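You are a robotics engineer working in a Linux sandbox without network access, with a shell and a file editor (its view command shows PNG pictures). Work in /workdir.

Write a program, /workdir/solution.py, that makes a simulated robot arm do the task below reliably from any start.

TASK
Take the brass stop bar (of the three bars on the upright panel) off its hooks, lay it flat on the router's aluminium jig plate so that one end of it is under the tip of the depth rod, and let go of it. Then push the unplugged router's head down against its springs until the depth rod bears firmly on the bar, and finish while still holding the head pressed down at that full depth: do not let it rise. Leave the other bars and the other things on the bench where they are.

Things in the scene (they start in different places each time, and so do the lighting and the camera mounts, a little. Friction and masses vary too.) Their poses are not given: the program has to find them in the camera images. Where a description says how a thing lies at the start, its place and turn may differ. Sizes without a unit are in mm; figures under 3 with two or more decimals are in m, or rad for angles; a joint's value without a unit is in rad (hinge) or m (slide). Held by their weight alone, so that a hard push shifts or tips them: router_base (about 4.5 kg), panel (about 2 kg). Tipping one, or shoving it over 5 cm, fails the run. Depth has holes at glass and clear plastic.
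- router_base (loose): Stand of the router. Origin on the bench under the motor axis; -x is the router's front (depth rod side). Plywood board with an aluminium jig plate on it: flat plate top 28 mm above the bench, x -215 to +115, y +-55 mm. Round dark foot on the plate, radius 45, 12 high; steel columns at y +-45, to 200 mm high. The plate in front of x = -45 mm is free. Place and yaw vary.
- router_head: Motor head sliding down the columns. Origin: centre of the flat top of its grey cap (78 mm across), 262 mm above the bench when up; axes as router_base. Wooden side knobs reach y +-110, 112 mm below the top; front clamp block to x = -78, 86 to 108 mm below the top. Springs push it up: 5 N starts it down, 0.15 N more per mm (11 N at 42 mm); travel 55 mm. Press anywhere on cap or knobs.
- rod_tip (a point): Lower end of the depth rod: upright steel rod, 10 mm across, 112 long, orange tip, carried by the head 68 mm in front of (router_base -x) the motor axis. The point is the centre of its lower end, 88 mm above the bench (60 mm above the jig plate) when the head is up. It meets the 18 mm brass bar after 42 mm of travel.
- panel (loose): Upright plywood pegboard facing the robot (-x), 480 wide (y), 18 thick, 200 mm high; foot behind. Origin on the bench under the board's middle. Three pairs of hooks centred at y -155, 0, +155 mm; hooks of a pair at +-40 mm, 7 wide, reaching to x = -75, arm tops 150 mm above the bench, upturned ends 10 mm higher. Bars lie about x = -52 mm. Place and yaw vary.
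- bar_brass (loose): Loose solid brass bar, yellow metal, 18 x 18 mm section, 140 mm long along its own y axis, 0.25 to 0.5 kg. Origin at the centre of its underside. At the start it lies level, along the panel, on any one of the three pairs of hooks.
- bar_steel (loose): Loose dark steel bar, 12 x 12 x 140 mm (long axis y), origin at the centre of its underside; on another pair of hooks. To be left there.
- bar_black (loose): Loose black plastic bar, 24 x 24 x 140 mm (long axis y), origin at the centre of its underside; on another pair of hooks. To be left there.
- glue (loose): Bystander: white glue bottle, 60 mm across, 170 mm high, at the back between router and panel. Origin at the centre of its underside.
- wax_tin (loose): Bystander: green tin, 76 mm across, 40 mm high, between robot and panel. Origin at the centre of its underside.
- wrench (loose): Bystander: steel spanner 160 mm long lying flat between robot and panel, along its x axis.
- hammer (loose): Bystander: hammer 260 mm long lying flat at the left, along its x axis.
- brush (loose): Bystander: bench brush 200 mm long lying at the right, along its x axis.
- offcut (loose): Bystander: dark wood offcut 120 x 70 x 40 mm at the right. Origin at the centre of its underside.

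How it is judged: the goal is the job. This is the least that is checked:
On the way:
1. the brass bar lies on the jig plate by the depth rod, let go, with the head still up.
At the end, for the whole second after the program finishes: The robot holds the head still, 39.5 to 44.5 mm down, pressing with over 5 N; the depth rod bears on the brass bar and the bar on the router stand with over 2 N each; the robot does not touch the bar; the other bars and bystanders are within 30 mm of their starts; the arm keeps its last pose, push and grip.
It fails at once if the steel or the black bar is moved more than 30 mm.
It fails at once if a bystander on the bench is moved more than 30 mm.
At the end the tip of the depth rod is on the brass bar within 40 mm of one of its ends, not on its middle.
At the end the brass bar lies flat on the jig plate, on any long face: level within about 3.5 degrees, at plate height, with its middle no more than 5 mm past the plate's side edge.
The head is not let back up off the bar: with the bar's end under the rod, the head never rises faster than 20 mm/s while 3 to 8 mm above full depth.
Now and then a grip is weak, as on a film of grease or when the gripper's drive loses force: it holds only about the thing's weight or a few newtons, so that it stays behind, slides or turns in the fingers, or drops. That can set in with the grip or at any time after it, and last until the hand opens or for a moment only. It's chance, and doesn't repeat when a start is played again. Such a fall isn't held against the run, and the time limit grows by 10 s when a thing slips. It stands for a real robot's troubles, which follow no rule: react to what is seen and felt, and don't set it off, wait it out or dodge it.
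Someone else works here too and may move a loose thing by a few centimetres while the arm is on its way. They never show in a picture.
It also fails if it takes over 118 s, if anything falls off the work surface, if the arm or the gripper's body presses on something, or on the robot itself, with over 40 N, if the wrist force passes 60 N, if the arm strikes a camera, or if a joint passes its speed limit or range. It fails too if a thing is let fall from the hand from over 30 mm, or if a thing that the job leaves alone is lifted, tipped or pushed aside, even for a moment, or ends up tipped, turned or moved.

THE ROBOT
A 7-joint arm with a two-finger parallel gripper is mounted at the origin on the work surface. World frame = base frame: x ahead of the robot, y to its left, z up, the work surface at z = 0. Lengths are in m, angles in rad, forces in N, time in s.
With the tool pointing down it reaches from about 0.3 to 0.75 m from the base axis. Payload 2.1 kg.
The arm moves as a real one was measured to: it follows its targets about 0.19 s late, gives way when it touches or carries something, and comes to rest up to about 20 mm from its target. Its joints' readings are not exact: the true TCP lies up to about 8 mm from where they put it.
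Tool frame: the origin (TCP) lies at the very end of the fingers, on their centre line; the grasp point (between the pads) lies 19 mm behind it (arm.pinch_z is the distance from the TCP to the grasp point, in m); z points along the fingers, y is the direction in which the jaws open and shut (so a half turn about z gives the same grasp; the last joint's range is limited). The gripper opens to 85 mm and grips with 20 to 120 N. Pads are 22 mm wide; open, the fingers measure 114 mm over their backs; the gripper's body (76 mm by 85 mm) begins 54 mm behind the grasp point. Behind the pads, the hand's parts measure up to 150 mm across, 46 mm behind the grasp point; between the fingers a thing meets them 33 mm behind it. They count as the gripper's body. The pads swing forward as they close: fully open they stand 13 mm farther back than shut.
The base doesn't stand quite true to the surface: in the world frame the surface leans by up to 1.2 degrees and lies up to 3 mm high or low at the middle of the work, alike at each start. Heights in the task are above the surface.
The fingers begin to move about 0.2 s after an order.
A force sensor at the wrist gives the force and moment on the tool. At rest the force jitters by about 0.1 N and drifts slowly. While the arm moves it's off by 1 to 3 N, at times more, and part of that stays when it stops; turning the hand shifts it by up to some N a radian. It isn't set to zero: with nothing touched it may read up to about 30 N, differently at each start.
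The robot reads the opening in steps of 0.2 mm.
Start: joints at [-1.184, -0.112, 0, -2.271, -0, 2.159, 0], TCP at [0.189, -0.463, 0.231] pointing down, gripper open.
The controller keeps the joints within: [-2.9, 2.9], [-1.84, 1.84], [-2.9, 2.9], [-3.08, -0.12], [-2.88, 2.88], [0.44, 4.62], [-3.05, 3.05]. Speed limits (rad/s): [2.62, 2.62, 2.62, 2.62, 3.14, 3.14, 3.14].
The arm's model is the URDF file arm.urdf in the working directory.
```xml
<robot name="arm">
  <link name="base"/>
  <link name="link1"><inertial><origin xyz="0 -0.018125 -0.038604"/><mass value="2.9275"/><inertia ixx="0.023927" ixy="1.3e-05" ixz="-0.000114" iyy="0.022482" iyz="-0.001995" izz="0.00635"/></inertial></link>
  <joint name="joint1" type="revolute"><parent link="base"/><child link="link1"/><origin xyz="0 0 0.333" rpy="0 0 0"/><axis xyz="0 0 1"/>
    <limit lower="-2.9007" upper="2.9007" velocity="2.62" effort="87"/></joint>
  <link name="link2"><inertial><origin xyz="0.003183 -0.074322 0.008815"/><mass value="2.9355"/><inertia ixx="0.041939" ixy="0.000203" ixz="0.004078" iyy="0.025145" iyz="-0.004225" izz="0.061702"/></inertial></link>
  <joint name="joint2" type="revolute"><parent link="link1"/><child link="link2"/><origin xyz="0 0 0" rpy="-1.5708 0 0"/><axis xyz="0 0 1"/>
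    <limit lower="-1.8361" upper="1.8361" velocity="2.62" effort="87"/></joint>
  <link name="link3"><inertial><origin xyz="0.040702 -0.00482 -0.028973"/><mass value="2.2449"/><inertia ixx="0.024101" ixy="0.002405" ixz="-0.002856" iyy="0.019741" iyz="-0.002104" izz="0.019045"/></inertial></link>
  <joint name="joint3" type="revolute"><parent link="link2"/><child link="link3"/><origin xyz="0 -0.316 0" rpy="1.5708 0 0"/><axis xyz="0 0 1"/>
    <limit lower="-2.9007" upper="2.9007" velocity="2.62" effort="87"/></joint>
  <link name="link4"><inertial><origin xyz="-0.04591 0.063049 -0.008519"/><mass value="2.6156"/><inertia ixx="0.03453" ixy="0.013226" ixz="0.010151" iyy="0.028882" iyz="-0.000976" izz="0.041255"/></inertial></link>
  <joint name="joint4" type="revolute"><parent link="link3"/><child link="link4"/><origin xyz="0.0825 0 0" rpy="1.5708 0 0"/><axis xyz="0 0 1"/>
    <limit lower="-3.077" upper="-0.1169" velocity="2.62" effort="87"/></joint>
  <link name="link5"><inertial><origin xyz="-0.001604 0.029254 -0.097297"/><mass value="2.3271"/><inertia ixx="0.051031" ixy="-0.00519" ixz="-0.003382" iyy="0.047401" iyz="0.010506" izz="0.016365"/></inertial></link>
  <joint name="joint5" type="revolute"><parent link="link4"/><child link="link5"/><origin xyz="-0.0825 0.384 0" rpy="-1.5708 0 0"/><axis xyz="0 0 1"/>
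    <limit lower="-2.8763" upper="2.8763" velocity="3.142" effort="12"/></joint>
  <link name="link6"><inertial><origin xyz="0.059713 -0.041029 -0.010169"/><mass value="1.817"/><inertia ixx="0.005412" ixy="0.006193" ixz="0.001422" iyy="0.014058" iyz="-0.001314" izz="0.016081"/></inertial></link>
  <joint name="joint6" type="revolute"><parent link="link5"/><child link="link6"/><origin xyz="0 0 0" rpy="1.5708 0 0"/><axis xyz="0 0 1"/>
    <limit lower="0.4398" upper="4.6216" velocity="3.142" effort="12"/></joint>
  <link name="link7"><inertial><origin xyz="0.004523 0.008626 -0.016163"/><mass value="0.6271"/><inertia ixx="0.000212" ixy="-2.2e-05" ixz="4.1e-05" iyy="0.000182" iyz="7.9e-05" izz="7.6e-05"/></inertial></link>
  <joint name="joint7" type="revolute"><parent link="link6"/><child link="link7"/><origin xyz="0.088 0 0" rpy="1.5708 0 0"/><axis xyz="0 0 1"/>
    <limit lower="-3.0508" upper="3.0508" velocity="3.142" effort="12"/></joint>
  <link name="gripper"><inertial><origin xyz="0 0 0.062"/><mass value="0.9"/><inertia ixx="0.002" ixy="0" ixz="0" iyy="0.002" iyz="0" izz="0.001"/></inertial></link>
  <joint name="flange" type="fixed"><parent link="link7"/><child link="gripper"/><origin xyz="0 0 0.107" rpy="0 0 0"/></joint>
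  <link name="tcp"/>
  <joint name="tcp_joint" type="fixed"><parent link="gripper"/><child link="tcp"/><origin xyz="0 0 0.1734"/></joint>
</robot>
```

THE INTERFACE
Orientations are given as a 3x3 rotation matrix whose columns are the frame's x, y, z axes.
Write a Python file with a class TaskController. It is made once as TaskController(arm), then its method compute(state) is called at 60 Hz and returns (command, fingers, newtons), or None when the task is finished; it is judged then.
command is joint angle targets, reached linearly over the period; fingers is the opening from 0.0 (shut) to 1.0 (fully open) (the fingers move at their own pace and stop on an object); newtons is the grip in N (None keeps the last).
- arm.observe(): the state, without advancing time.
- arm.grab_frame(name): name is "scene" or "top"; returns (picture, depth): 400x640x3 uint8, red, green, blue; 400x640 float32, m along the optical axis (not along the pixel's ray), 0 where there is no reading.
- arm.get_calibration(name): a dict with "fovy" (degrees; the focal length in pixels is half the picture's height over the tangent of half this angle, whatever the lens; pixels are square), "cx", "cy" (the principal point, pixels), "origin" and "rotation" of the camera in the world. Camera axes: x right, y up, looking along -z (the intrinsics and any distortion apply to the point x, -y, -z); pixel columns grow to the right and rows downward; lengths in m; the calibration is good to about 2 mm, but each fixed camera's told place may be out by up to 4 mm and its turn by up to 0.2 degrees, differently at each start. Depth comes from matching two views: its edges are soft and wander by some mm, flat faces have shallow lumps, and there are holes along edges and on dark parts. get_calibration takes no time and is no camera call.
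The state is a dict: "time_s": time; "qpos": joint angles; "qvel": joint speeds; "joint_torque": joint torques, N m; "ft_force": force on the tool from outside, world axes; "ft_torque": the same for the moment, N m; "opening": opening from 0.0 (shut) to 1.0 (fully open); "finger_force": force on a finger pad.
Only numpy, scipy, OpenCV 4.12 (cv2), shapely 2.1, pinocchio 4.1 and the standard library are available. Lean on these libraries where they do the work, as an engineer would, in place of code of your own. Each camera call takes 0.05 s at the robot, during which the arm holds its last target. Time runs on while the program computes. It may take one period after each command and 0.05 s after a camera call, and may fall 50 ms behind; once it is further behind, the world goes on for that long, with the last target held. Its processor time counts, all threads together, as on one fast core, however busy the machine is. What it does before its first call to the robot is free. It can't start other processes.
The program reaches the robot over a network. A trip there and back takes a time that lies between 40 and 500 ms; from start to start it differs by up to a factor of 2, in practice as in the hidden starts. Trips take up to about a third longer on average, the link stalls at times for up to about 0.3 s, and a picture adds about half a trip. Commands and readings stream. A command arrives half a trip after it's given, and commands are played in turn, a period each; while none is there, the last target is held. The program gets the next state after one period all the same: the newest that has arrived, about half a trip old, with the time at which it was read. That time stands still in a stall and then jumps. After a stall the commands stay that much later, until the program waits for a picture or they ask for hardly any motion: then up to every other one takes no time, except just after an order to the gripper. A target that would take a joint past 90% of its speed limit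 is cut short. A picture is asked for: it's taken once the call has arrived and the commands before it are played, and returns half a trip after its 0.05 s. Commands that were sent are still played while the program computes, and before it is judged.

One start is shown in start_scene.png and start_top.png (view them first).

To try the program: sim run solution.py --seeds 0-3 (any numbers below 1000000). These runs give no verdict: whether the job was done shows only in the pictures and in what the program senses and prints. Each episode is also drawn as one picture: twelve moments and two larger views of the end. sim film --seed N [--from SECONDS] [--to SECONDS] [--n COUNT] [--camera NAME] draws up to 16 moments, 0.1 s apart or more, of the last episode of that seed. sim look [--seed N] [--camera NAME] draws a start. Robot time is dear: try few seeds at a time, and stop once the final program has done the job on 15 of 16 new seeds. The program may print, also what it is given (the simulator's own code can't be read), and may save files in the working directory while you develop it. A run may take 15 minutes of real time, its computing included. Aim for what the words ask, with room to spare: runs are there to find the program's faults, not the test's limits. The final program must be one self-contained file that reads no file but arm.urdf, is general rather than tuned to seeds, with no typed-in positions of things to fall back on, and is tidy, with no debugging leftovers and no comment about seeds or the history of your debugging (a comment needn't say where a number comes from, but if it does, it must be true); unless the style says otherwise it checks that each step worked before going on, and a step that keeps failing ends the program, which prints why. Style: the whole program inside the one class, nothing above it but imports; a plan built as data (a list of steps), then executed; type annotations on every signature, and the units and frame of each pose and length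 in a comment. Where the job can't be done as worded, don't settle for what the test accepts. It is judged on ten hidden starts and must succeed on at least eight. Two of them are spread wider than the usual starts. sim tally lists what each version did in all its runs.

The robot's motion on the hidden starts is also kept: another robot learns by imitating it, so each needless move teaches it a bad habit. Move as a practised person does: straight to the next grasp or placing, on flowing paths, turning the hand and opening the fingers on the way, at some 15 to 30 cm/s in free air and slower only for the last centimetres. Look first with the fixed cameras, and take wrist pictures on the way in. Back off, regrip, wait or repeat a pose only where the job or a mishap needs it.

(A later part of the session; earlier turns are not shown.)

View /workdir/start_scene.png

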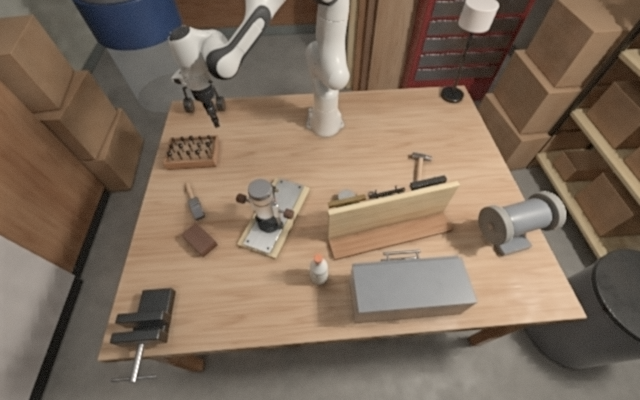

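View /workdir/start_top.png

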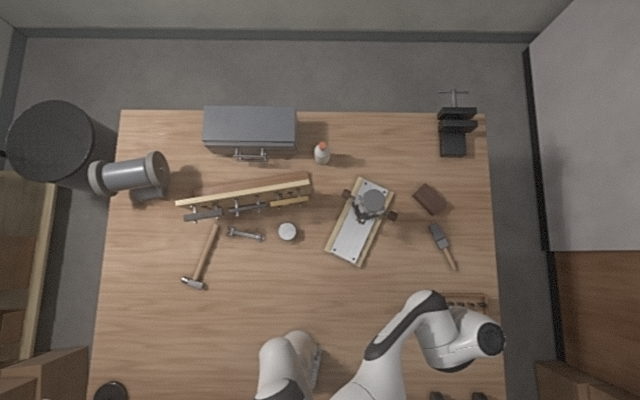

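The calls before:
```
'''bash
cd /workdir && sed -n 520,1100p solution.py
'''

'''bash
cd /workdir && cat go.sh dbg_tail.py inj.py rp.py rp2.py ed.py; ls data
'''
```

```text

    def _lost_bar(self) -> bool:
        """Whether the bar has left the fingers; until then its pose follows the hand."""
        if self._holding():
            self.bar = self._tool_pose(self.state["qpos"]) * self.hold.inverse()
        return not self._holding()

    def _contact_force(self) -> float:
        return float(np.linalg.norm(self.state["ft_force"] - self.free_force))

    def _pushed_back(self) -> bool:
        """Whether something pushes the hand toward the router's front."""
        return bool((self.state["ft_force"] - self.free_force) @ self.router.rotation[:, 0] < -4.0)

    def _tool_pose(self, joints: np.ndarray) -> pin.SE3:
        pin.framesForwardKinematics(self.model, self.data, np.asarray(joints))
        return self.base * self.data.oMf[self.tcp_id]

    # ------------------------------------------------------------------ vision

    def _look(self, name: str) -> View:
        rgb, depth = self.arm.grab_frame(name)
        self.state = self.arm.observe()
        calibration = self.arm.get_calibration(name)
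        focal = depth.shape[0] / 2 / np.tan(np.radians(calibration["fovy"]) / 2)
        centre = np.array([calibration["cx"], calibration["cy"]])
        rows, columns = np.indices(depth.shape, dtype=np.float32)
        rays = np.dstack([(columns - centre[0]) / focal, (centre[1] - rows) / focal,
                          -np.ones_like(rows)])
        points = rays * np.where(depth > 0, depth, np.nan).astype(float)[..., None]  # camera frame
        camera = pin.SE3(np.array(calibration["rotation"]), np.array(calibration["origin"]))
        if name not in self.levelling:
            self.levelling[name] = self._level(self._placed(camera, points[::3, ::3].reshape(-1, 3)))
            if name == "scene":
                self.base = self.levelling[name].copy()
                self.scene_camera = self.base * camera
        camera = self.levelling[name] * camera
        points = cv2.transform(points, camera.homogeneous[:3])

        x, y, z = np.moveaxis(points, -1, 0)
        standing = (z > 0.007) & (z < 0.30) & (x > 0.10) & (x * x + y * y < 0.90 ** 2)
        # Beside a much taller thing depth is smeared, so low points there are left out.
        standing &= (z > 0.1) | (cv2.dilate(np.nan_to_num(z), np.ones((5, 5))) < z + 0.06)
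        standing[standing] = ~self._on_robot(points[standing])
        # The pictures' colour is softer than their brightness, so the brightness is softened too.
        rgb = rgb.astype(np.float32)
        red, green, blue = cv2.split(rgb)
        yellow = (green - blue) / (cv2.GaussianBlur(red + green + blue, (0, 0), 1.8) + 10.0)
        yellow /= np.median(yellow[::4, ::4][abs(z[::4, ::4]) < 0.005])
        yellower = yellow - self.first_yellow.setdefault(name, yellow)
        return self.View(rgb, points, camera, focal, centre, standing, yellow, yellower)

    def _level(self, points: np.ndarray) -> pin.SE3:
        """The transform that lays the surface among these world points onto z = 0."""
        x, y, z = points.T
        points = points[(x > 0.2) & (x < 0.85) & (abs(y) < 0.55) & (abs(z) < 0.035)]
        basis = np.c_[points[:, :2], np.ones(len(points))]
        inliers = np.ones(len(points), dtype=bool)
        for band in (0.012, 0.007, 0.004, 0.004, 0.004):
            plane = np.linalg.lstsq(basis[inliers], points[inliers, 2], rcond=None)[0]
            inliers = abs(basis @ plane - points[:, 2]) < band
        return self._pose([0, 0, plane[2]], 0.0, -plane[0], plane[1]).inverse()

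    def _align_top_camera(self, top: View) -> View:
        """Shifts the top camera's frame so that it sees the router where the scene camera does."""
        router = self._find_router(top)
        if router is None:
            return top
        shift = self.router.translation - router.translation
        self.levelling["top"] = self._shifted(self.levelling["top"], shift)
        return top._replace(points=top.points + shift, camera=self._shifted(top.camera, shift))

    def _on_robot(self, points: np.ndarray) -> np.ndarray:
        local = self._local(self._tool_pose(self.state["qpos"]), points)
        back = -local[:, 2]
        found = (back > -0.012) & (np.hypot(local[:, 0], local[:, 1])
                                   < np.clip(0.02 + self._width() / 2 + back, 0.0, 0.11))
        chain = [self.base.translation] + [self.base.act(self.data.oMi[joint].translation)
                                           for joint in (2, 4, 6, 7)]
        for start, end in zip(chain, chain[1:]):
            link = end - start
            share = np.clip((points - start) @ link / (link @ link), 0.0, 1.0)
            found |= np.linalg.norm(points - start - share[:, None] * link, axis=1) < 0.12
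        return found

    def _sample(self, view: View, image: np.ndarray, points: np.ndarray) -> np.ndarray:
        """The image's values where the bench points appear in it."""
        x, y, z = np.moveaxis(self._local(view.camera, points), -1, 0)
        pixels = [view.centre[1] + view.focal * y / z, view.centre[0] - view.focal * x / z]
        return map_coordinates(image, pixels, order=1, mode="nearest")

    def _edge_offsets(self, view: View, image: np.ndarray, points: np.ndarray, normals: np.ndarray,
                      reach: float) -> tuple[np.ndarray, np.ndarray]:
        """How far (m) along each normal the image rises most steeply, and by how much it rises."""
        steps = np.linspace(-reach, reach, 25)
        profile = self._sample(view, image, points[:, None] + steps[:, None] * normals[:, None])
        slope = gaussian_filter1d(profile, 1.5, axis=1, order=1)
        weight = np.maximum(slope - 0.5 * slope.max(axis=1, keepdims=True), 0.0) + 1e-9
        return weight @ steps / weight.sum(axis=1), profile[:, -1] - profile[:, 0]

    def _update_fixtures(self, view: View) -> None:
        router, panel = self._find_router(view), self._find_panel(view)
        self.router = self.router if router is None else router
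        self.panel = self.panel if panel is None else panel

    def _find_router(self, view: View) -> pin.SE3 | None:
        """Roughly by the cap and the plate's height, then finely by the plate's grey outline."""
        cloud = view.points[view.standing]
        tops = cloud[abs(cloud[:, 2] - self.CAP_TOP) < 0.008, :2]
        if len(tops) < 40:
            return None
        crowding = cKDTree(tops).query_ball_point(tops[::3], self.CAP_RADIUS, return_length=True)
        centre = tops[::3][crowding.argmax()]
        centre = tops[np.linalg.norm(tops - centre, axis=1) < 1.4 * self.CAP_RADIUS].mean(axis=0)

        flat = cloud[abs(cloud[:, 2] - self.PLATE_TOP) < 0.006, :2] - centre
        flat = flat[np.linalg.norm(flat, axis=1) < 0.23]
        yaws = np.arctan2(centre[1], centre[0]) + np.arange(-1.4, 1.4, 0.015)
        if self.router is not None:
            yaws = self._yaw(self.router) + np.arange(-0.3, 0.3, 0.015)
        along, across = flat @ [np.cos(yaws), np.sin(yaws)], flat @ [-np.sin(yaws), np.cos(yaws)]
        support = ((abs(across) < self.PLATE_HALF_WIDTH) & (along < self.PLATE_X[1])).sum(axis=0)
        if support.max() < 150:
            return None
        router = self._pose([*centre, 0.0], yaws[gaussian_filter1d(1.0 * support, 2).argmax()])

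        outline = np.array(  # x, y and outward normal, router frame; shadows spoil the back edge
            [[x, side * self.PLATE_HALF_WIDTH, 0, side] for side in (-1, 1)
             for x in np.arange(self.PLATE_X[0] + 0.015, self.PLATE_X[1] - 0.01, 0.006)]
            + [[self.PLATE_X[0], y, -1, 0] for y in np.arange(-0.044, 0.045, 0.004)])
        normals = np.c_[outline[:, 2:], np.zeros(len(outline))]
        facing = normals @ router.actInv(view.camera.translation) > 0.1
        edge = np.c_[outline[:, :2], self.PLATE_TOP - 0.003 * facing] + 0.001 * normals  # as it shows
        jacobian = np.c_[normals[:, :2], np.cross(edge, normals)[:, 2]]
        warmth = view.rgb[..., 0] - view.rgb[..., 2]
        hidden = cv2.dilate((~(view.points[..., 2] < 0.04)).astype(np.float32), np.ones((5, 5)))
        hidden = np.where(cv2.blur((view.points[..., 2] > 0.04).astype(np.float32), (9, 9)) > 0,
                          hidden, 0.0)
        for reach in (0.022, 0.014, 0.012):
            points = self._placed(router, edge)
            offset, rise = self._edge_offsets(view, warmth, points, normals @ router.rotation.T, reach)
            good = (rise > 8.0) & (self._sample(view, hidden, points) == 0)
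            if good.sum() < 25:
                return None
            move = least_squares(lambda m: np.r_[jacobian[good] @ m - offset[good], 0.1 * m[:2]],
                                 np.zeros(3), loss="cauchy", f_scale=0.0015).x
            router = router * self._pose([move[0], move[1], 0.0], move[2])
        return router

    def _find_panel(self, view: View) -> pin.SE3 | None:
        """The longest straight edge at the panel's height, refined on the board's back face."""
        cloud = view.points[view.standing]
        tops = cloud[abs(cloud[:, 2] - self.PANEL_TOP) < 0.010, :2]
        if len(tops) < 100:
            return None
        yaws = np.arange(-1.3, 1.3, 0.02)
        ranges = tops @ [np.cos(yaws), np.sin(yaws)]
        votes = np.array([np.histogram(column, 400, (-1.0, 1.0))[0] for column in ranges.T])
        votes = cv2.blur(votes.astype(np.float32), (5, 1))
        row, column = np.unravel_index(votes.argmax(), votes.shape)
        yaw, distance = yaws[row], -1.0 + 0.005 * (column + 0.5)
        panel = self._pose([0, 0, 0], yaw) * self._pose([distance, 0, 0])
        for _ in range(2):
            local = self._local(panel, cloud)
            local = local[(abs(local[:, 0] - 0.004) < 0.022) & (local[:, 2] > 0.05)]
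            ridge = np.sort(local[abs(local[:, 2] - self.PANEL_TOP) < 0.015, 1])
            ridge = max(np.split(ridge, np.flatnonzero(np.diff(ridge) > 0.03) + 1), key=len)
            if len(ridge) < 100 or abs(np.ptp(ridge) - 2 * self.PANEL_HALF_WIDTH) > 0.04:
                return None
            middle = np.percentile(ridge, [2, 98]).mean()
            face = local[(abs(local[:, 1] - middle) < 0.22) & (local[:, 2] < self.PANEL_TOP - 0.02)][::3]
            if len(face) < 100:
                return None
            x, y = face[:, 0] - self.PANEL_HALF_THICKNESS, face[:, 1] - middle
            move = least_squares(lambda m: x - m[0] + m[1] * y, np.zeros(2), loss="soft_l1", f_scale=0.002).x
            panel = panel * self._pose([move[0], middle, 0.0], move[1])
        return panel

    def _find_bar(self, view: View) -> pin.SE3 | None:
        """A yellow strip of the bar's size: on the hooks or the plate, or where none lay at first."""
        x, y, z = np.moveaxis(view.points, -1, 0)
        low = (z > -0.005) & (z < 0.028) & (x > 0.1) & (x * x + y * y < 0.90 ** 2)
        new = (view.standing | low) & (z < 0.09) & (view.yellow > 1.18) & (view.yellower > 0.12)
        shown = new | (view.standing & (view.yellow > 0.95))
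        points, yellow = view.points[shown], view.yellow[shown]
        hooked = abs(self._local(self.panel, points) - [-0.057, 0.0, self.HOOK_TOP + 0.015])
        plated = abs(self._local(self.router, points) - [-0.135, 0.0, self.PLATE_TOP + 0.016])
        keep = (new[shown] | np.all(hooked < [0.024, self.PANEL_HALF_WIDTH + 0.04, 0.013], axis=1)
                | np.all(plated < [0.083, self.PLATE_HALF_WIDTH, 0.009], axis=1))
        points, yellow = points[keep], yellow[keep]
        heights = points[:, 2].copy()
        # Depth rounds a thin bar off toward the bench: such points go back up their sight lines.
        sight = view.camera.translation - points
        points = points + sight * (np.maximum(0.016 - heights, 0.0) / sight[:, 2])[:, None]

        cells = np.round((points[:, :2] + 1.0) / 0.004).astype(int)
        grid = np.zeros((500, 500), np.uint8)
        grid[cells[:, 0], cells[:, 1]] = 1
        labels = cv2.connectedComponents(cv2.dilate(grid, np.ones((2, 2))))[1][tuple(cells.T)]
        best, found = np.inf, None
        for label in np.flatnonzero(np.bincount(labels) > 25):
            piece = labels == label
            misfit = 5.0 * max(1.3 - np.median(yellow[piece]), 0.0)
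            if self.bar is not None:  # it cannot have got far from where it last was
                away = np.linalg.norm(points[piece, :2].mean(axis=0) - self.bar.translation[:2])
                misfit += max(away - 0.17, 0.0) / 0.07
            if misfit > min(best, 2.5) or np.percentile(heights[piece], 80) < 0.008:
                continue
            # Something may cross before the bar: yellow pieces in line with this one belong to it.
            x, y, z = self._local(self._strip(points[piece]), points).T
            in_line = (abs(x) < 0.13) & (abs(y) < 0.012) & (abs(z) < 0.012) & (yellow > 1.15)
            bar, shape_misfit = self._fit_bar(view, points[piece | in_line])
            if misfit + shape_misfit < min(best, 2.5):
                best, found = misfit + shape_misfit, bar
        return found

    def _strip(self, points: np.ndarray) -> pin.SE3:
        """A frame in the middle of a strip of points, x along it, level unless it plainly slopes."""
        core = points
        for _ in range(3):
            centre = core.mean(axis=0)
            axis = np.linalg.svd(core - centre, full_matrices=False)[2][0]
            rise = abs(axis[2]) * np.ptp((core - centre) @ axis)
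            strip = self._pose(centre, np.arctan2(axis[1], axis[0]), -np.arcsin(axis[2]) * (rise > 0.009))
            _, y, z = self._local(strip, points).T
            near = (abs(y) < 0.014) & (z > np.percentile(z, 75) - 0.008)
            core = points[near] if near.sum() > 10 else core
        return strip

    def _fit_bar(self, view: View, points: np.ndarray) -> tuple[pin.SE3, float]:
        """The bar's pose from points on it, and a misfit that is under 1 for a good match."""
        bar = self._strip(points)
        local = self._local(bar, points)
        near = (abs(local[:, 1]) < 0.014) & (local[:, 2] > np.percentile(local[:, 2], 75) - 0.008)
        if near.sum() < 25:
            return bar, np.inf
        ends = np.percentile(local[near, 0], [1, 99])
        across, top = local[near, 1].mean(), np.percentile(local[near, 2], 70)
        missing = self.BAR_LENGTH - np.ptp(ends)
        beyond = self._placed(bar, np.array([[[end + way * gap, across, top] for gap in (0.010, 0.015, 0.020)]
                                             for end, way in zip(ends, (-1, 1))]))
        drop = beyond[..., 2] - self._sample(view, view.points[..., 2], beyond)
        bar = bar * self._pose([ends.mean(), across, top - self.BAR_SIDE / 2])
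        rests = np.array([0.0, self.PLATE_TOP, self.HOOK_TOP]) + self.BAR_SIDE / 2
        rise = min(rests - bar.translation[2], key=abs)
        if abs(rise) < 0.006 and abs(bar.rotation[2, 0]) < 0.15:  # flat on the bench, plate or hooks
            bar = self._pose(bar.translation + [0, 0, rise], self._yaw(bar))
        if missing < 0.04:
< truncated lines 249-325 >
...ffset in the picture answers to a shift across both the edge and the sight line.
        tangents = np.vstack([np.tile([0, 0, 1.0], (len(flanks), 1)), np.cross(rim, [0, 0, 1.0])])
        response = np.cross(tangents, eye - edge)
        response /= (response * normals).sum(axis=1, keepdims=True)
        for reach in (0.016, 0.009):
            offset, rise = self._edge_offsets(view, brightness, self._placed(tool, edge + shift),
                                              normals @ tool.rotation.T, reach)
            good, wanted = rise > 20.0, offset + response @ shift

            def misses(move: np.ndarray) -> np.ndarray:
                wrist = np.linalg.norm(local[:, :2] - move[:2], axis=1) - self.WRIST_RADIUS
                return np.r_[0.3 * wrist, (response @ move - wanted)[good], 0.2 * move]

            shift = least_squares(misses, shift, loss="cauchy", f_scale=0.001).x
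        if np.linalg.norm(shift) < 0.025:
            self.base = self._shifted(self.base, tool.rotation @ shift)

    def _bar_in_hand(self, view: View) -> tuple[float, float, float]:
        """How far the held bar has turned nose down (rad) and lies forward and left (m), if seen."""
        tool = self._tool_pose(self.joints)
        held = tool * self.hold.inverse()
        pivot = pin.SE3(held.rotation, tool.act(np.array([0, 0, -self.TIP_DEPTH])))
        points = view.points[(view.yellow > 0.7) & (abs(view.points[..., 2] - pivot.translation[2]) < 0.08)]
        local = self._local(pivot, points)
        reach = np.hypot(local[:, 0], local[:, 2])
        x, _, z = local[(abs(local[:, 1]) < 0.011) & (reach > 0.022) & (reach < 0.13)].T
        pitches = np.arange(-1.2, 1.21, 0.04)
        above = np.outer(x, np.sin(pitches)) + np.outer(z, np.cos(pitches)) - 0.005
        support = np.exp(-0.5 * (above / 0.005) ** 2).sum(axis=0)
        best = support.argmax()
        if support[best] < 12:
            return 0.0, 0.0, 0.0
        grip_x = self.hold.translation[0]
        end = grip_x + np.percentile(x[abs(above[:, best]) < 0.007], 98) + 0.002
        forward = 0.0
        if self._in_sight(view, held.act(np.array([self.BAR_LENGTH / 2 + 0.005, 0.0, 0.0]))):
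            end = self._bar_end(view, held, end)
            forward = end - self.BAR_LENGTH / 2
        left = self._bar_outline(view, held, 1, grip_x + 0.022, end - 0.008) if end > grip_x + 0.04 else 0.0
        return float(pitches[best]), forward, left

    # ------------------------------------------------------------------ clearance

    def _box_distance(self, pose: pin.SE3, boxes: np.ndarray, points: np.ndarray) -> np.ndarray:
        local = self._local(pose, points)[:, None]
        outside = np.maximum(boxes[:, 0] - local, local - boxes[:, 1])
        inside = np.minimum(outside.max(axis=2), 0.0)
        return (np.linalg.norm(np.maximum(outside, 0.0), axis=2) + inside).min(axis=1)

    def _fixture_distance(self, points: np.ndarray) -> np.ndarray:
        return np.minimum(self._box_distance(self.router, self.ROUTER_BOXES, points),
                          self._box_distance(self.panel, self.PANEL_BOXES, points))

    def _bar_distance(self, points: np.ndarray) -> np.ndarray:
        half = np.array([self.BAR_LENGTH, self.BAR_SIDE, self.BAR_SIDE]) / 2
        return self._box_distance(self.bar, np.array([[-half, half]]), points)

    def _hand_spheres(self, width: float, with_bar: bool) -> np.ndarray:
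        """Rows of centre (tool frame) and radius that cover wrist, hand and, if held, the bar."""
        spheres = [[0, 0, -0.09, 0.035], [0, 0, -0.14, 0.042], [0, 0, -0.20, 0.048],
                   [0, 0, -0.27, 0.050], [0.045, 0.045, -0.20, 0.035]]
        for side in (-1, 1):
            spheres += [[0, side * (width / 2 + 0.004), -0.012, 0.010],
                        [0, side * (width / 2 + 0.008), -0.032, 0.013],
                        [0, side * (width / 2 + 0.017), -0.055, 0.018],
                        [0, side * 0.045, -0.09, 0.024]]
        if with_bar:
            spheres += [[*self.hold.actInv(np.array([x, 0, 0])), 0.013]
                        for x in np.linspace(-0.06, 0.06, 7)]
        return np.array(spheres)

    def _clearance(self, poses: list[pin.SE3], spheres: np.ndarray) -> np.ndarray:
        """The gap (m) between the spheres and the nearest thing, at each pose of the tool."""
        centres = np.vstack([self._placed(pose, spheres[:, :3]) for pose in poses])
        gaps = self._fixture_distance(centres)
        if self.clutter is not None:
            gaps = np.minimum(gaps, self.clutter.query(centres, k=[2], distance_upper_bound=0.1)[0][:, 0])
        return (gaps.reshape(len(poses), -1) - spheres[:, 3]).min(axis=1)

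    # ------------------------------------------------------------------ motion

    def _curve(self, goal: pin.SE3, via: list, count: int) -> Callable[[np.ndarray], list[pin.SE3]]:
        """Tool poses by share of length, from here to the goal, rounding off the via points."""
        start = self._tool_pose(self.joints)
        corners = np.array([start.translation, *via, goal.translation])
        degree = min(2, len(corners) - 1)
        knots = np.r_[[0] * degree, np.linspace(0, 1, len(corners) - degree + 1), [1] * degree]
        spline = BSpline(knots, corners, degree)
        grid = np.linspace(0, 1, count)
        arc = np.r_[0, np.cumsum(np.linalg.norm(np.diff(spline(grid), axis=0), axis=1) + 1e-9)]

        def angles(pose: pin.SE3) -> np.ndarray:
            roll, pitch, _ = pin.rpy.matrixToRpy(pose.rotation @ np.diag([1.0, -1.0, -1.0]))
            return np.array([self._unwound_yaw(pose), pitch, roll + np.pi])

        first, last = angles(start), angles(goal)
        steady = min(0.05 / arc[-1], 0.2)  # share at each end in which the hand does not turn

        def poses(shares: np.ndarray) -> list[pin.SE3]:
            turn = np.clip((shares - steady) / (1 - 2 * steady), 0.0, 1.0)
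            turn = turn * turn * (3 - 2 * turn)
            points = spline(np.interp(shares * arc[-1], arc, grid))
            return [self._pose(p, *(first + t * (last - first))) for p, t in zip(points, turn)]

        return poses

    def _travel(self, goal: pin.SE3, leave: list, enter: Any, margin: float = 0.045,
                stop: Callable[[], bool] | None = None) -> Generator[None, None, bool]:
        """Glides by the flattest of several arcs that keeps margin m clear of things.

        It sets out through the offsets in leave and comes in from the offset enter (m, bench axes).
        """
        start = self._tool_pose(self.joints).translation
        distance = np.linalg.norm(goal.translation - start)
        if distance < 0.04:
            return (yield from self._glide(goal, stop=stop))
        spheres = self._hand_spheres(max(self._width(), self.opening), self._holding())
        way_out = [start + offset for offset in leave]
        last = goal.translation + enter
        middle = (way_out[-1] + last) / 2
        outward = np.r_[middle[:2], 0.0] / np.hypot(*middle[:2])
        best = np.inf
        for rise, inward in ((0, 0), (0, 0.06), (0, 0.14), (0.04, 0), (0.04, 0.14), (0.09, 0),
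                             (0.09, 0.14), (0.16, 0), (0.16, 0.14), (0.26, 0)):
            top = max(middle @ outward - inward, 0.32) * outward + [0, 0, middle[2] + rise]
            via = [*way_out[:-1], way_out[-1] + [0, 0, 0.5 * rise], top, last + [0, 0, 0.5 * rise]]
            if distance < 0.12 and rise + inward == 0:
                del via[-2]
            poses = self._curve(goal, via, 60)(np.linspace(0, 1, 30))
            points = np.array([pose.translation for pose in poses])
            gaps = self._clearance(poses, spheres)
            wanted = np.minimum(gaps[0] + 0.4 * np.linalg.norm(points - start, axis=1),
                                gaps[-1] + 0.4 * np.linalg.norm(points - goal.translation, axis=1)) - 0.008
            # Wide berths are welcome, but only tight ones are worth a climb.
            tight, wide = (max((np.minimum(wanted, room) - gaps).max(), 0.0) for room in (0.035, margin))
            cost = 10.0 * tight + wide + 0.5 * rise + 0.03 * inward
            if cost < best:
                best, route = cost, via
            if wide == 0.0:
                break
        return (yield from self._glide(goal, route, stop=stop))

    def _glide(self, goal: pin.SE3, via: list | tuple = (), speed: float = CRUISE,
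               slow_end: float = 0.0, shut_before: float = -1.0,
               load_at: Callable[[pin.SE3], float] | None = None,
               stop: Callable[[], bool] | None = None) -> Generator[None, None, bool]:
        """Moves the tool smoothly to the goal, creeping over the last slow_end m.

        The fingers are ordered shut so many seconds before the end; load_at gives the load at
        each pose. Returns False if stop() cut the move short; the arm then brakes along its path.
        """
        curve = self._curve(goal, list(via), 200)
        shares = np.linspace(0, 1, 80)
        poses = curve(shares)
        legs = np.diff([pose.translation for pose in poses], axis=0)
        lengths = np.linalg.norm(legs, axis=1) + 1e-9
        knots = [self.joints]
        for pose in poses[1:]:
            knots.append(self._solve(knots[-1], pose, 2))
        spans = np.maximum(lengths, self.TURN_RADIUS * abs(np.diff(knots, axis=0)).max(axis=1))
        bends = np.linalg.norm(np.diff(legs / lengths[:, None], axis=0), axis=1) / lengths[1:]
        pace = np.r_[0.0, np.minimum(speed, np.sqrt(1.5 * self.ACCELERATION / (bends + 1e-6))), 0.0]
        creeping = (1 - shares) * lengths.sum() < slow_end
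        pace[creeping] = np.minimum(pace[creeping], self.CREEP)
        for i, span in enumerate(spans):
            pace[i + 1] = min(pace[i + 1], np.sqrt(pace[i] ** 2 + 2 * self.ACCELERATION * span))
        for i, span in reversed(list(enumerate(spans))):
            pace[i] = min(pace[i], np.sqrt(pace[i + 1] ** 2 + 2 * self.ACCELERATION * span))
        times = np.r_[0, np.cumsum(2 * spans / (pace[1:] + pace[:-1]))]

        loads = [self.load if load_at is None else load_at(pose) for pose in poses]
        ticks = np.arange(-0.08, times[-1] + 0.12, self.PERIOD)
        track = np.array([np.interp(ticks, times, column) for column in np.c_[knots, loads].T]).T
        track = gaussian_filter1d(track, 2.5, axis=0, mode="nearest")
        rates = np.gradient(track[:, :7], self.PERIOD, axis=0)
        accelerations = np.gradient(rates, self.PERIOD, axis=0)

        tick, tempo, stopped = 0.0, 1.0, False
        while tick < len(track) - 1 and tempo > 0.0:
            stopped = stopped or (stop is not None and stop())
            tempo -= 0.06 * stopped
            tick = min(tick + max(tempo, 0.0), len(track) - 1)
            i = min(int(tick), len(track) - 2)
            row = track[i] + (tick - i) * (track[i + 1] - track[i])
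            self.joints, self.load = row[:7], row[7]
            if not stopped and (len(track) - tick) * self.PERIOD < shut_before:
                self.opening = 0.0
            self._servo(max(tempo, 0.0) * rates[i], max(tempo, 0.0) * accelerations[i])
            yield
        for _ in range(4):
            self._servo()
            yield
        return not stopped

    def _solve(self, joints: np.ndarray, pose: pin.SE3, rounds: int) -> np.ndarray:
        """Inverse kinematics with the elbow's swivel (joint 3) left as it is; position comes first."""
        low = self.model.lowerPositionLimit + self.JOINT_MARGIN
        high = self.model.upperPositionLimit - self.JOINT_MARGIN
        weights = np.repeat([1.0, 0.1], 3)
        centring = np.array([0, 0, 0, 0, 1e-4, 0, 0])  # keeps a straight wrist from flipping over
        for _ in range(rounds):
            error = self._tool_pose(joints).actInv(pose)
            error = weights * np.r_[error.translation, pin.log3(error.rotation)]
            jacobian = weights[:, None] * pin.computeFrameJacobian(
                self.model, self.data, joints, self.tcp_id, pin.LOCAL)
            jacobian[:, 2] = 0.0
            for _ in range(2):
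                step = np.linalg.solve(jacobian.T @ jacobian + np.diag(centring + 2e-5),
                                       jacobian.T @ error - centring * joints)
                blocked = ((joints <= low) & (step < 0)) | ((joints >= high) & (step > 0))
                if not blocked.any():
                    break
                jacobian[:, blocked] = 0.0
            joints = np.clip(joints + step * min(1.0, 0.3 / (abs(step).max() + 1e-9)), low, high)
        return joints

    def _servo(self, rates: np.ndarray = np.zeros(7), accelerations: np.ndarray = np.zeros(7)) -> None:
        """Offsets the target so that the servo's springs supply what the wanted motion takes."""
        jacobian = pin.computeFrameJacobian(self.model, self.data, self.joints, self.flange_id,
                                            pin.LOCAL_WORLD_ALIGNED)
        at_tcp = pin.computeFrameJacobian(self.model, self.data, self.joints, self.tcp_id,
                                          pin.LOCAL_WORLD_ALIGNED)
        self.slide += (np.sign(rates) - self.slide) * np.minimum(abs(rates) / 0.03, 0.35)
        torque = (pin.crba(self.model, self.data, self.joints) @ accelerations
                  + self.JOINT_DAMPING * rates + jacobian.T @ (self.FLANGE_DAMPING * (jacobian @ rates))
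                  + self.FRICTION * self.slide + self.TORQUE_BIAS
                  + jacobian[2] * self.UNMODELLED_WEIGHT + at_tcp[2] * self.load)
        stiffness = np.diag(self.JOINT_STIFFNESS) + jacobian.T * self.FLANGE_STIFFNESS @ jacobian
        target = self.joints + np.linalg.solve(stiffness, torque)
        target = np.clip(target, self.model.lowerPositionLimit + 0.01, self.model.upperPositionLimit - 0.01)
        limit = 0.75 * self.model.velocityLimit * self.PERIOD
        self.command = self.command + np.clip(target - self.command, -limit, limit)

    def _anchor(self) -> None:
        """Plans the next move from where the arm has really come to rest."""
        self.joints = np.array(self.state["qpos"])

    def _relax(self) -> None:
        """Stops leaning on things: the arm stays where it is when its support goes."""
        self._anchor()
        self.slide[:] = 0.0
        self._servo()

    def _ramp_load(self, load: float, seconds: float) -> Generator:
        for self.load in np.linspace(self.load, load, round(seconds / self.PERIOD)):
            self._servo()
            yield

    def _wait_for(self, holds: Callable[[], bool], seconds: float,
                  patience: float = 2.5) -> Generator[None, None, bool]:
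        """Waits until holds() has been true over so many seconds of readings, or patience ends."""
        since = None
        for _ in range(round(patience / self.PERIOD)):
            now = self.state["time_s"]
            since = (now if since is None else since) if holds() else None
            if since is not None and now - since >= seconds:
                return True
```

```text
cat solution.py dbg_tail.py $2 > dbg.py; sim run dbg.py --seeds $1

import pickle, os, time
Base=TaskController
np.set_printoptions(suppress=True,precision=1,linewidth=200)
def fp(p): return 'None' if p is None else '[%.1f %.1f %.1f | %s]'%(*(p.translation*1000),np.degrees(pin.rpy.matrixToRpy(p.rotation)))
class Rec:
    def __init__(s,arm,o): s.arm=arm; s.o=o
    def observe(s): return s.arm.observe()
    def get_calibration(s,n): return s.arm.get_calibration(n)
    def grab_frame(s,n):
        r=s.arm.grab_frame(n); s.o.pics.append((n,len(s.o.log),r,s.arm.observe(),s.arm.get_calibration(n))); return r
class TaskController(Base):
    def __init__(s,arm):
        s.log=[]; s.pics=[]; s.cur=''; super().__init__(Rec(arm,s))
        def wrap(st):
            def a():
                s.cur=st.name; r=yield from st.action()
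                err=(s._tool_pose(s.state['qpos']).translation-s._tool_pose(s.joints).translation)*1000
                ex={'survey':lambda:f'R{fp(s.router)} P{fp(s.panel)} B{fp(s.bar)}','reach':lambda:f'bar on panel {fp(s.panel.actInv(s.bar))}','grasp':lambda:f'err {err} w {s._width()*1000:.1f} ff {s.state["finger_force"]:.0f} hold {fp(s.hold)} dF {s.state["ft_force"]-s.free_force}','carry':lambda:f'w {s._width()*1000:.1f} hold {fp(s.hold)} dF {s.state["ft_force"]-s.free_force}','lay':lambda:f'dF {s.state["ft_force"]-s.free_force} bar {fp(s.router.actInv(s.bar))}','press':lambda:f'tool {fp(s._on_cap(0).actInv(s._tool_pose(s.state["qpos"])))} dF {s.state["ft_force"]-s.free_force}'}.get(st.name,lambda:'')()
                print(f'{s.state["time_s"]:.1f} {st.name}: {ex}'); return r
            return st._replace(action=a)
        s.plan=[wrap(x) for x in s.plan]; s.detours=[wrap(x) for x in s.detours]
    def _register_hand(s,v):
        err=(s._tool_pose(s.state['qpos']).translation-s._tool_pose(s.joints).translation)*1000
        super()._register_hand(v); print('   rest err',err,'hand',(s.base.translation-s.levelling['scene'].translation)*1000)
    def _update_fixtures(s,v):
        r,p=s.router,s.panel; super()._update_fixtures(v)
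        if r is not None and p is not None:
            for n,a,b in(('router',r,s.router),('panel',p,s.panel)):
                d=a.actInv(b)
                if a is b: print('   ',n,'NOT SEEN')
                elif np.linalg.norm(d.translation)>(.0015 if n=='router' else .005) or abs(s._yaw(d))>.01: print('   ',n,'moved',fp(d))
    def _find_bar(s,v):
        b=super()._find_bar(v)
        if s.cur!='survey': print('    seen',None if b is None else fp((s.panel if s._on_hooks(b) else s.router).actInv(b)))
        return b
    def _bar_in_hand(s,v):
        r=super()._bar_in_hand(v); print('    in hand pitch %.2f fwd %.1f left %.1f'%(r[0],r[1]*1000,r[2]*1000)); return r
    def compute(s,st):
        try: r=super().compute(st)
        except Exception:
            import traceback; print(traceback.format_exc()); r=None
        s.log.append((st,s.command.copy(),s.opening,s.joints.copy(),s.load,s.cur,s.base.homogeneous.copy()))
        if r is None:
            k=0
            while os.path.exists(f'data/r{k}.pkl'): k+=1
            with open(f'data/r{k}.pkl','wb') as f: pickle.dump(dict(log=s.log,pics=s.pics),f)
            print('saved',k)
        return r

Dbg=TaskController
class TaskController(Dbg):
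    CASES=[('carry',.2,.4,14),('carry',.55,.4,14),('carry',1.0,.4,14),('carry',1.8,.4,14),('carry',1.2,.213,16),('carry',1.2,.219,10)]
    def __init__(s,arm):
        super().__init__(arm); s.n=0; s.checked=False; k=0
        while True:
            try: os.mkdir(f'data/inj{k}'); break
            except FileExistsError: k+=1
        s.case=s.CASES[k%len(s.CASES)]; print('INJECT',s.case)
    def _stance(s):
        a,b=super()._stance(); return (a,b+.012) if s.case[2]<.3 and s.n==0 else (a,b)
    def _go_to_cap(s):
        r=yield from super()._go_to_cap()
        if not s.checked and r is None: s.checked=True; return 'TEST: look from the top'
        return r
    def _survey(s):
        r=yield from super()._survey()
        if s.checked and r is None: print('   TOP says',fp(s.router.actInv(s.bar)))
        return r
    def compute(s,st):
        r=super().compute(st)
        if r is None: return r
        if s.cur==s.case[0] or s.n>s.case[1]*60: s.n+=1
        if 0<s.n-s.case[1]*60<s.case[3]: return r[0],s.case[2],r[2]
        return r
from offline import *
import sys
class Play:
    def __init__(s,d): s.d=d; s.k=0
    def observe(s): return s.d['pics'][s.k][3]
    def get_calibration(s,n): return s.d['pics'][s.k][4]
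    def grab_frame(s,n): return s.d['pics'][s.k][2]
def replay(r):
    d=pickle.load(open(f'data/r{r}.pkl','rb')); a=Play(d); c=solution.TaskController(a)
    for k,p in enumerate(d['pics']):
        a.k=k; v=c._look(p[0]); step=d['log'][min(p[1],len(d['log'])-1)][5]
        if p[0]=='scene':
            c._update_fixtures(v)
            if k: c._register_hand(v)
            else: v0=v
        elif k==1:
            v=c._align_top_camera(v)
        yield k,p[0],c,v,d
def px(v,P):
    x,y,z=solution.TaskController._local(v.camera,P).T; return np.c_[v.centre[0]-v.focal*x/z,v.centre[1]+v.focal*y/z]
def zoom(v,P,centre,h=45,w=35,s=7):
    u=px(v,centre[None])[0].astype(int); sl=(slice(u[1]-h,u[1]+h),slice(u[0]-w,u[0]+w))
    im=cv2.resize((255*(v.rgb[sl][...,::-1]/255)**.7).astype('u1'),None,fx=s,fy=s,interpolation=cv2.INTER_CUBIC)
    for p in px(v,P): cv2.circle(im,tuple(((p-u+[w+.5,h+.5])*s).astype(int)),2,(0,0,255),-1)
    return im
if __name__=='__main__':
  ims=[]
  for r in sys.argv[1:]:
    for k,n,c,v,d in replay(r):
        if k in(2,3):
            T=c._tool_pose(c.state['qpos']); w=c._width()/2; tip=-.013*(c._width()/.085)**2
            P=[[x,y*w,tip] for x in(-.011,.011) for y in(-1,1)]+[[c.WRIST_RADIUS*np.cos(a),c.WRIST_RADIUS*np.sin(a),-c.RIM_BACK] for a in np.arange(0,6.28,.3)]
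            P=c._placed(T,np.array(P))
            if k==3:
                B=T*c._pose([0,0,-.007],0,-.14,np.pi); P=np.vstack([P,c._placed(B,np.array([[x,y,.009] for x in np.linspace(-.07,.07,8) for y in(-.009,.009)]))])
                near=np.linalg.norm(v.points-B.translation,axis=2)<.085; l=c._local(B,v.points[near&(v.yellow>.8)])*1000; l=l[abs(l[:,1])<7]
                print([ (x,np.median(l[abs(l[:,0]-x)<5,2]).round(1).item(),int((abs(l[:,0]-x)<5).sum())) for x in range(-70,80,10) if (abs(l[:,0]-x)<5).any()])
            ims.append(zoom(v,P,T.act(np.array([0,0,-.07])),55,30,7))
  ims+= [ims[0]*0]*(-len(ims)%4)
  cv2.imwrite('v.png',np.vstack([np.hstack(ims[i:i+4]) for i in range(0,len(ims),4)]))
from rp import *
for r in map(int,sys.argv[1:]):
    for k,n,c,v,d in replay(r):
        st=d['log'][max(min(d['pics'][k][1]-1,len(d['log'])-1),0)][5]
        if k>3 and st not in('lay','carry'): b=c._find_bar(v); print(r,k,st,n,f(None if b is None else c.router.actInv(b)), b is not None and c._under_rod(b,.006 if n=='scene' else 0))
s=open('solution.py').read()
def rep(a,b):
    global s
    assert s.count(a)==1,(s.count(a),a); s=s.replace(a,b)
def between(a,b,new):
    global s
    i=s.index(a); j=s.index(b,i); s=s[:i]+new+s[j:]
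def save(): open('solution.py','w').write(s)
i0.pkl
inj0
inj1
inj2
inj3
inj4
inj5
r0.pkl
r1.pkl
r10.pkl
r11.pkl
r12.pkl
r13.pkl
r14.pkl
r15.pkl
r16.pkl
r17.pkl
r18.pkl
r19.pkl
r2.pkl
r20.pkl
r21.pkl
r22.pkl
r23.pkl
r24.pkl
r25.pkl
r26.pkl
r27.pkl
r28.pkl
r29.pkl
r3.pkl
r30.pkl
r31.pkl
r32.pkl
r33.pkl
r34.pkl
r35.pkl
r4.pkl
r5.pkl
r6.pkl
r7.pkl
r8.pkl
r9.pkl
s0.pkl
s1.pkl
s2.pkl
s3.pkl
s4.pkl
s5.pkl
s6.pkl
s7.pkl
```

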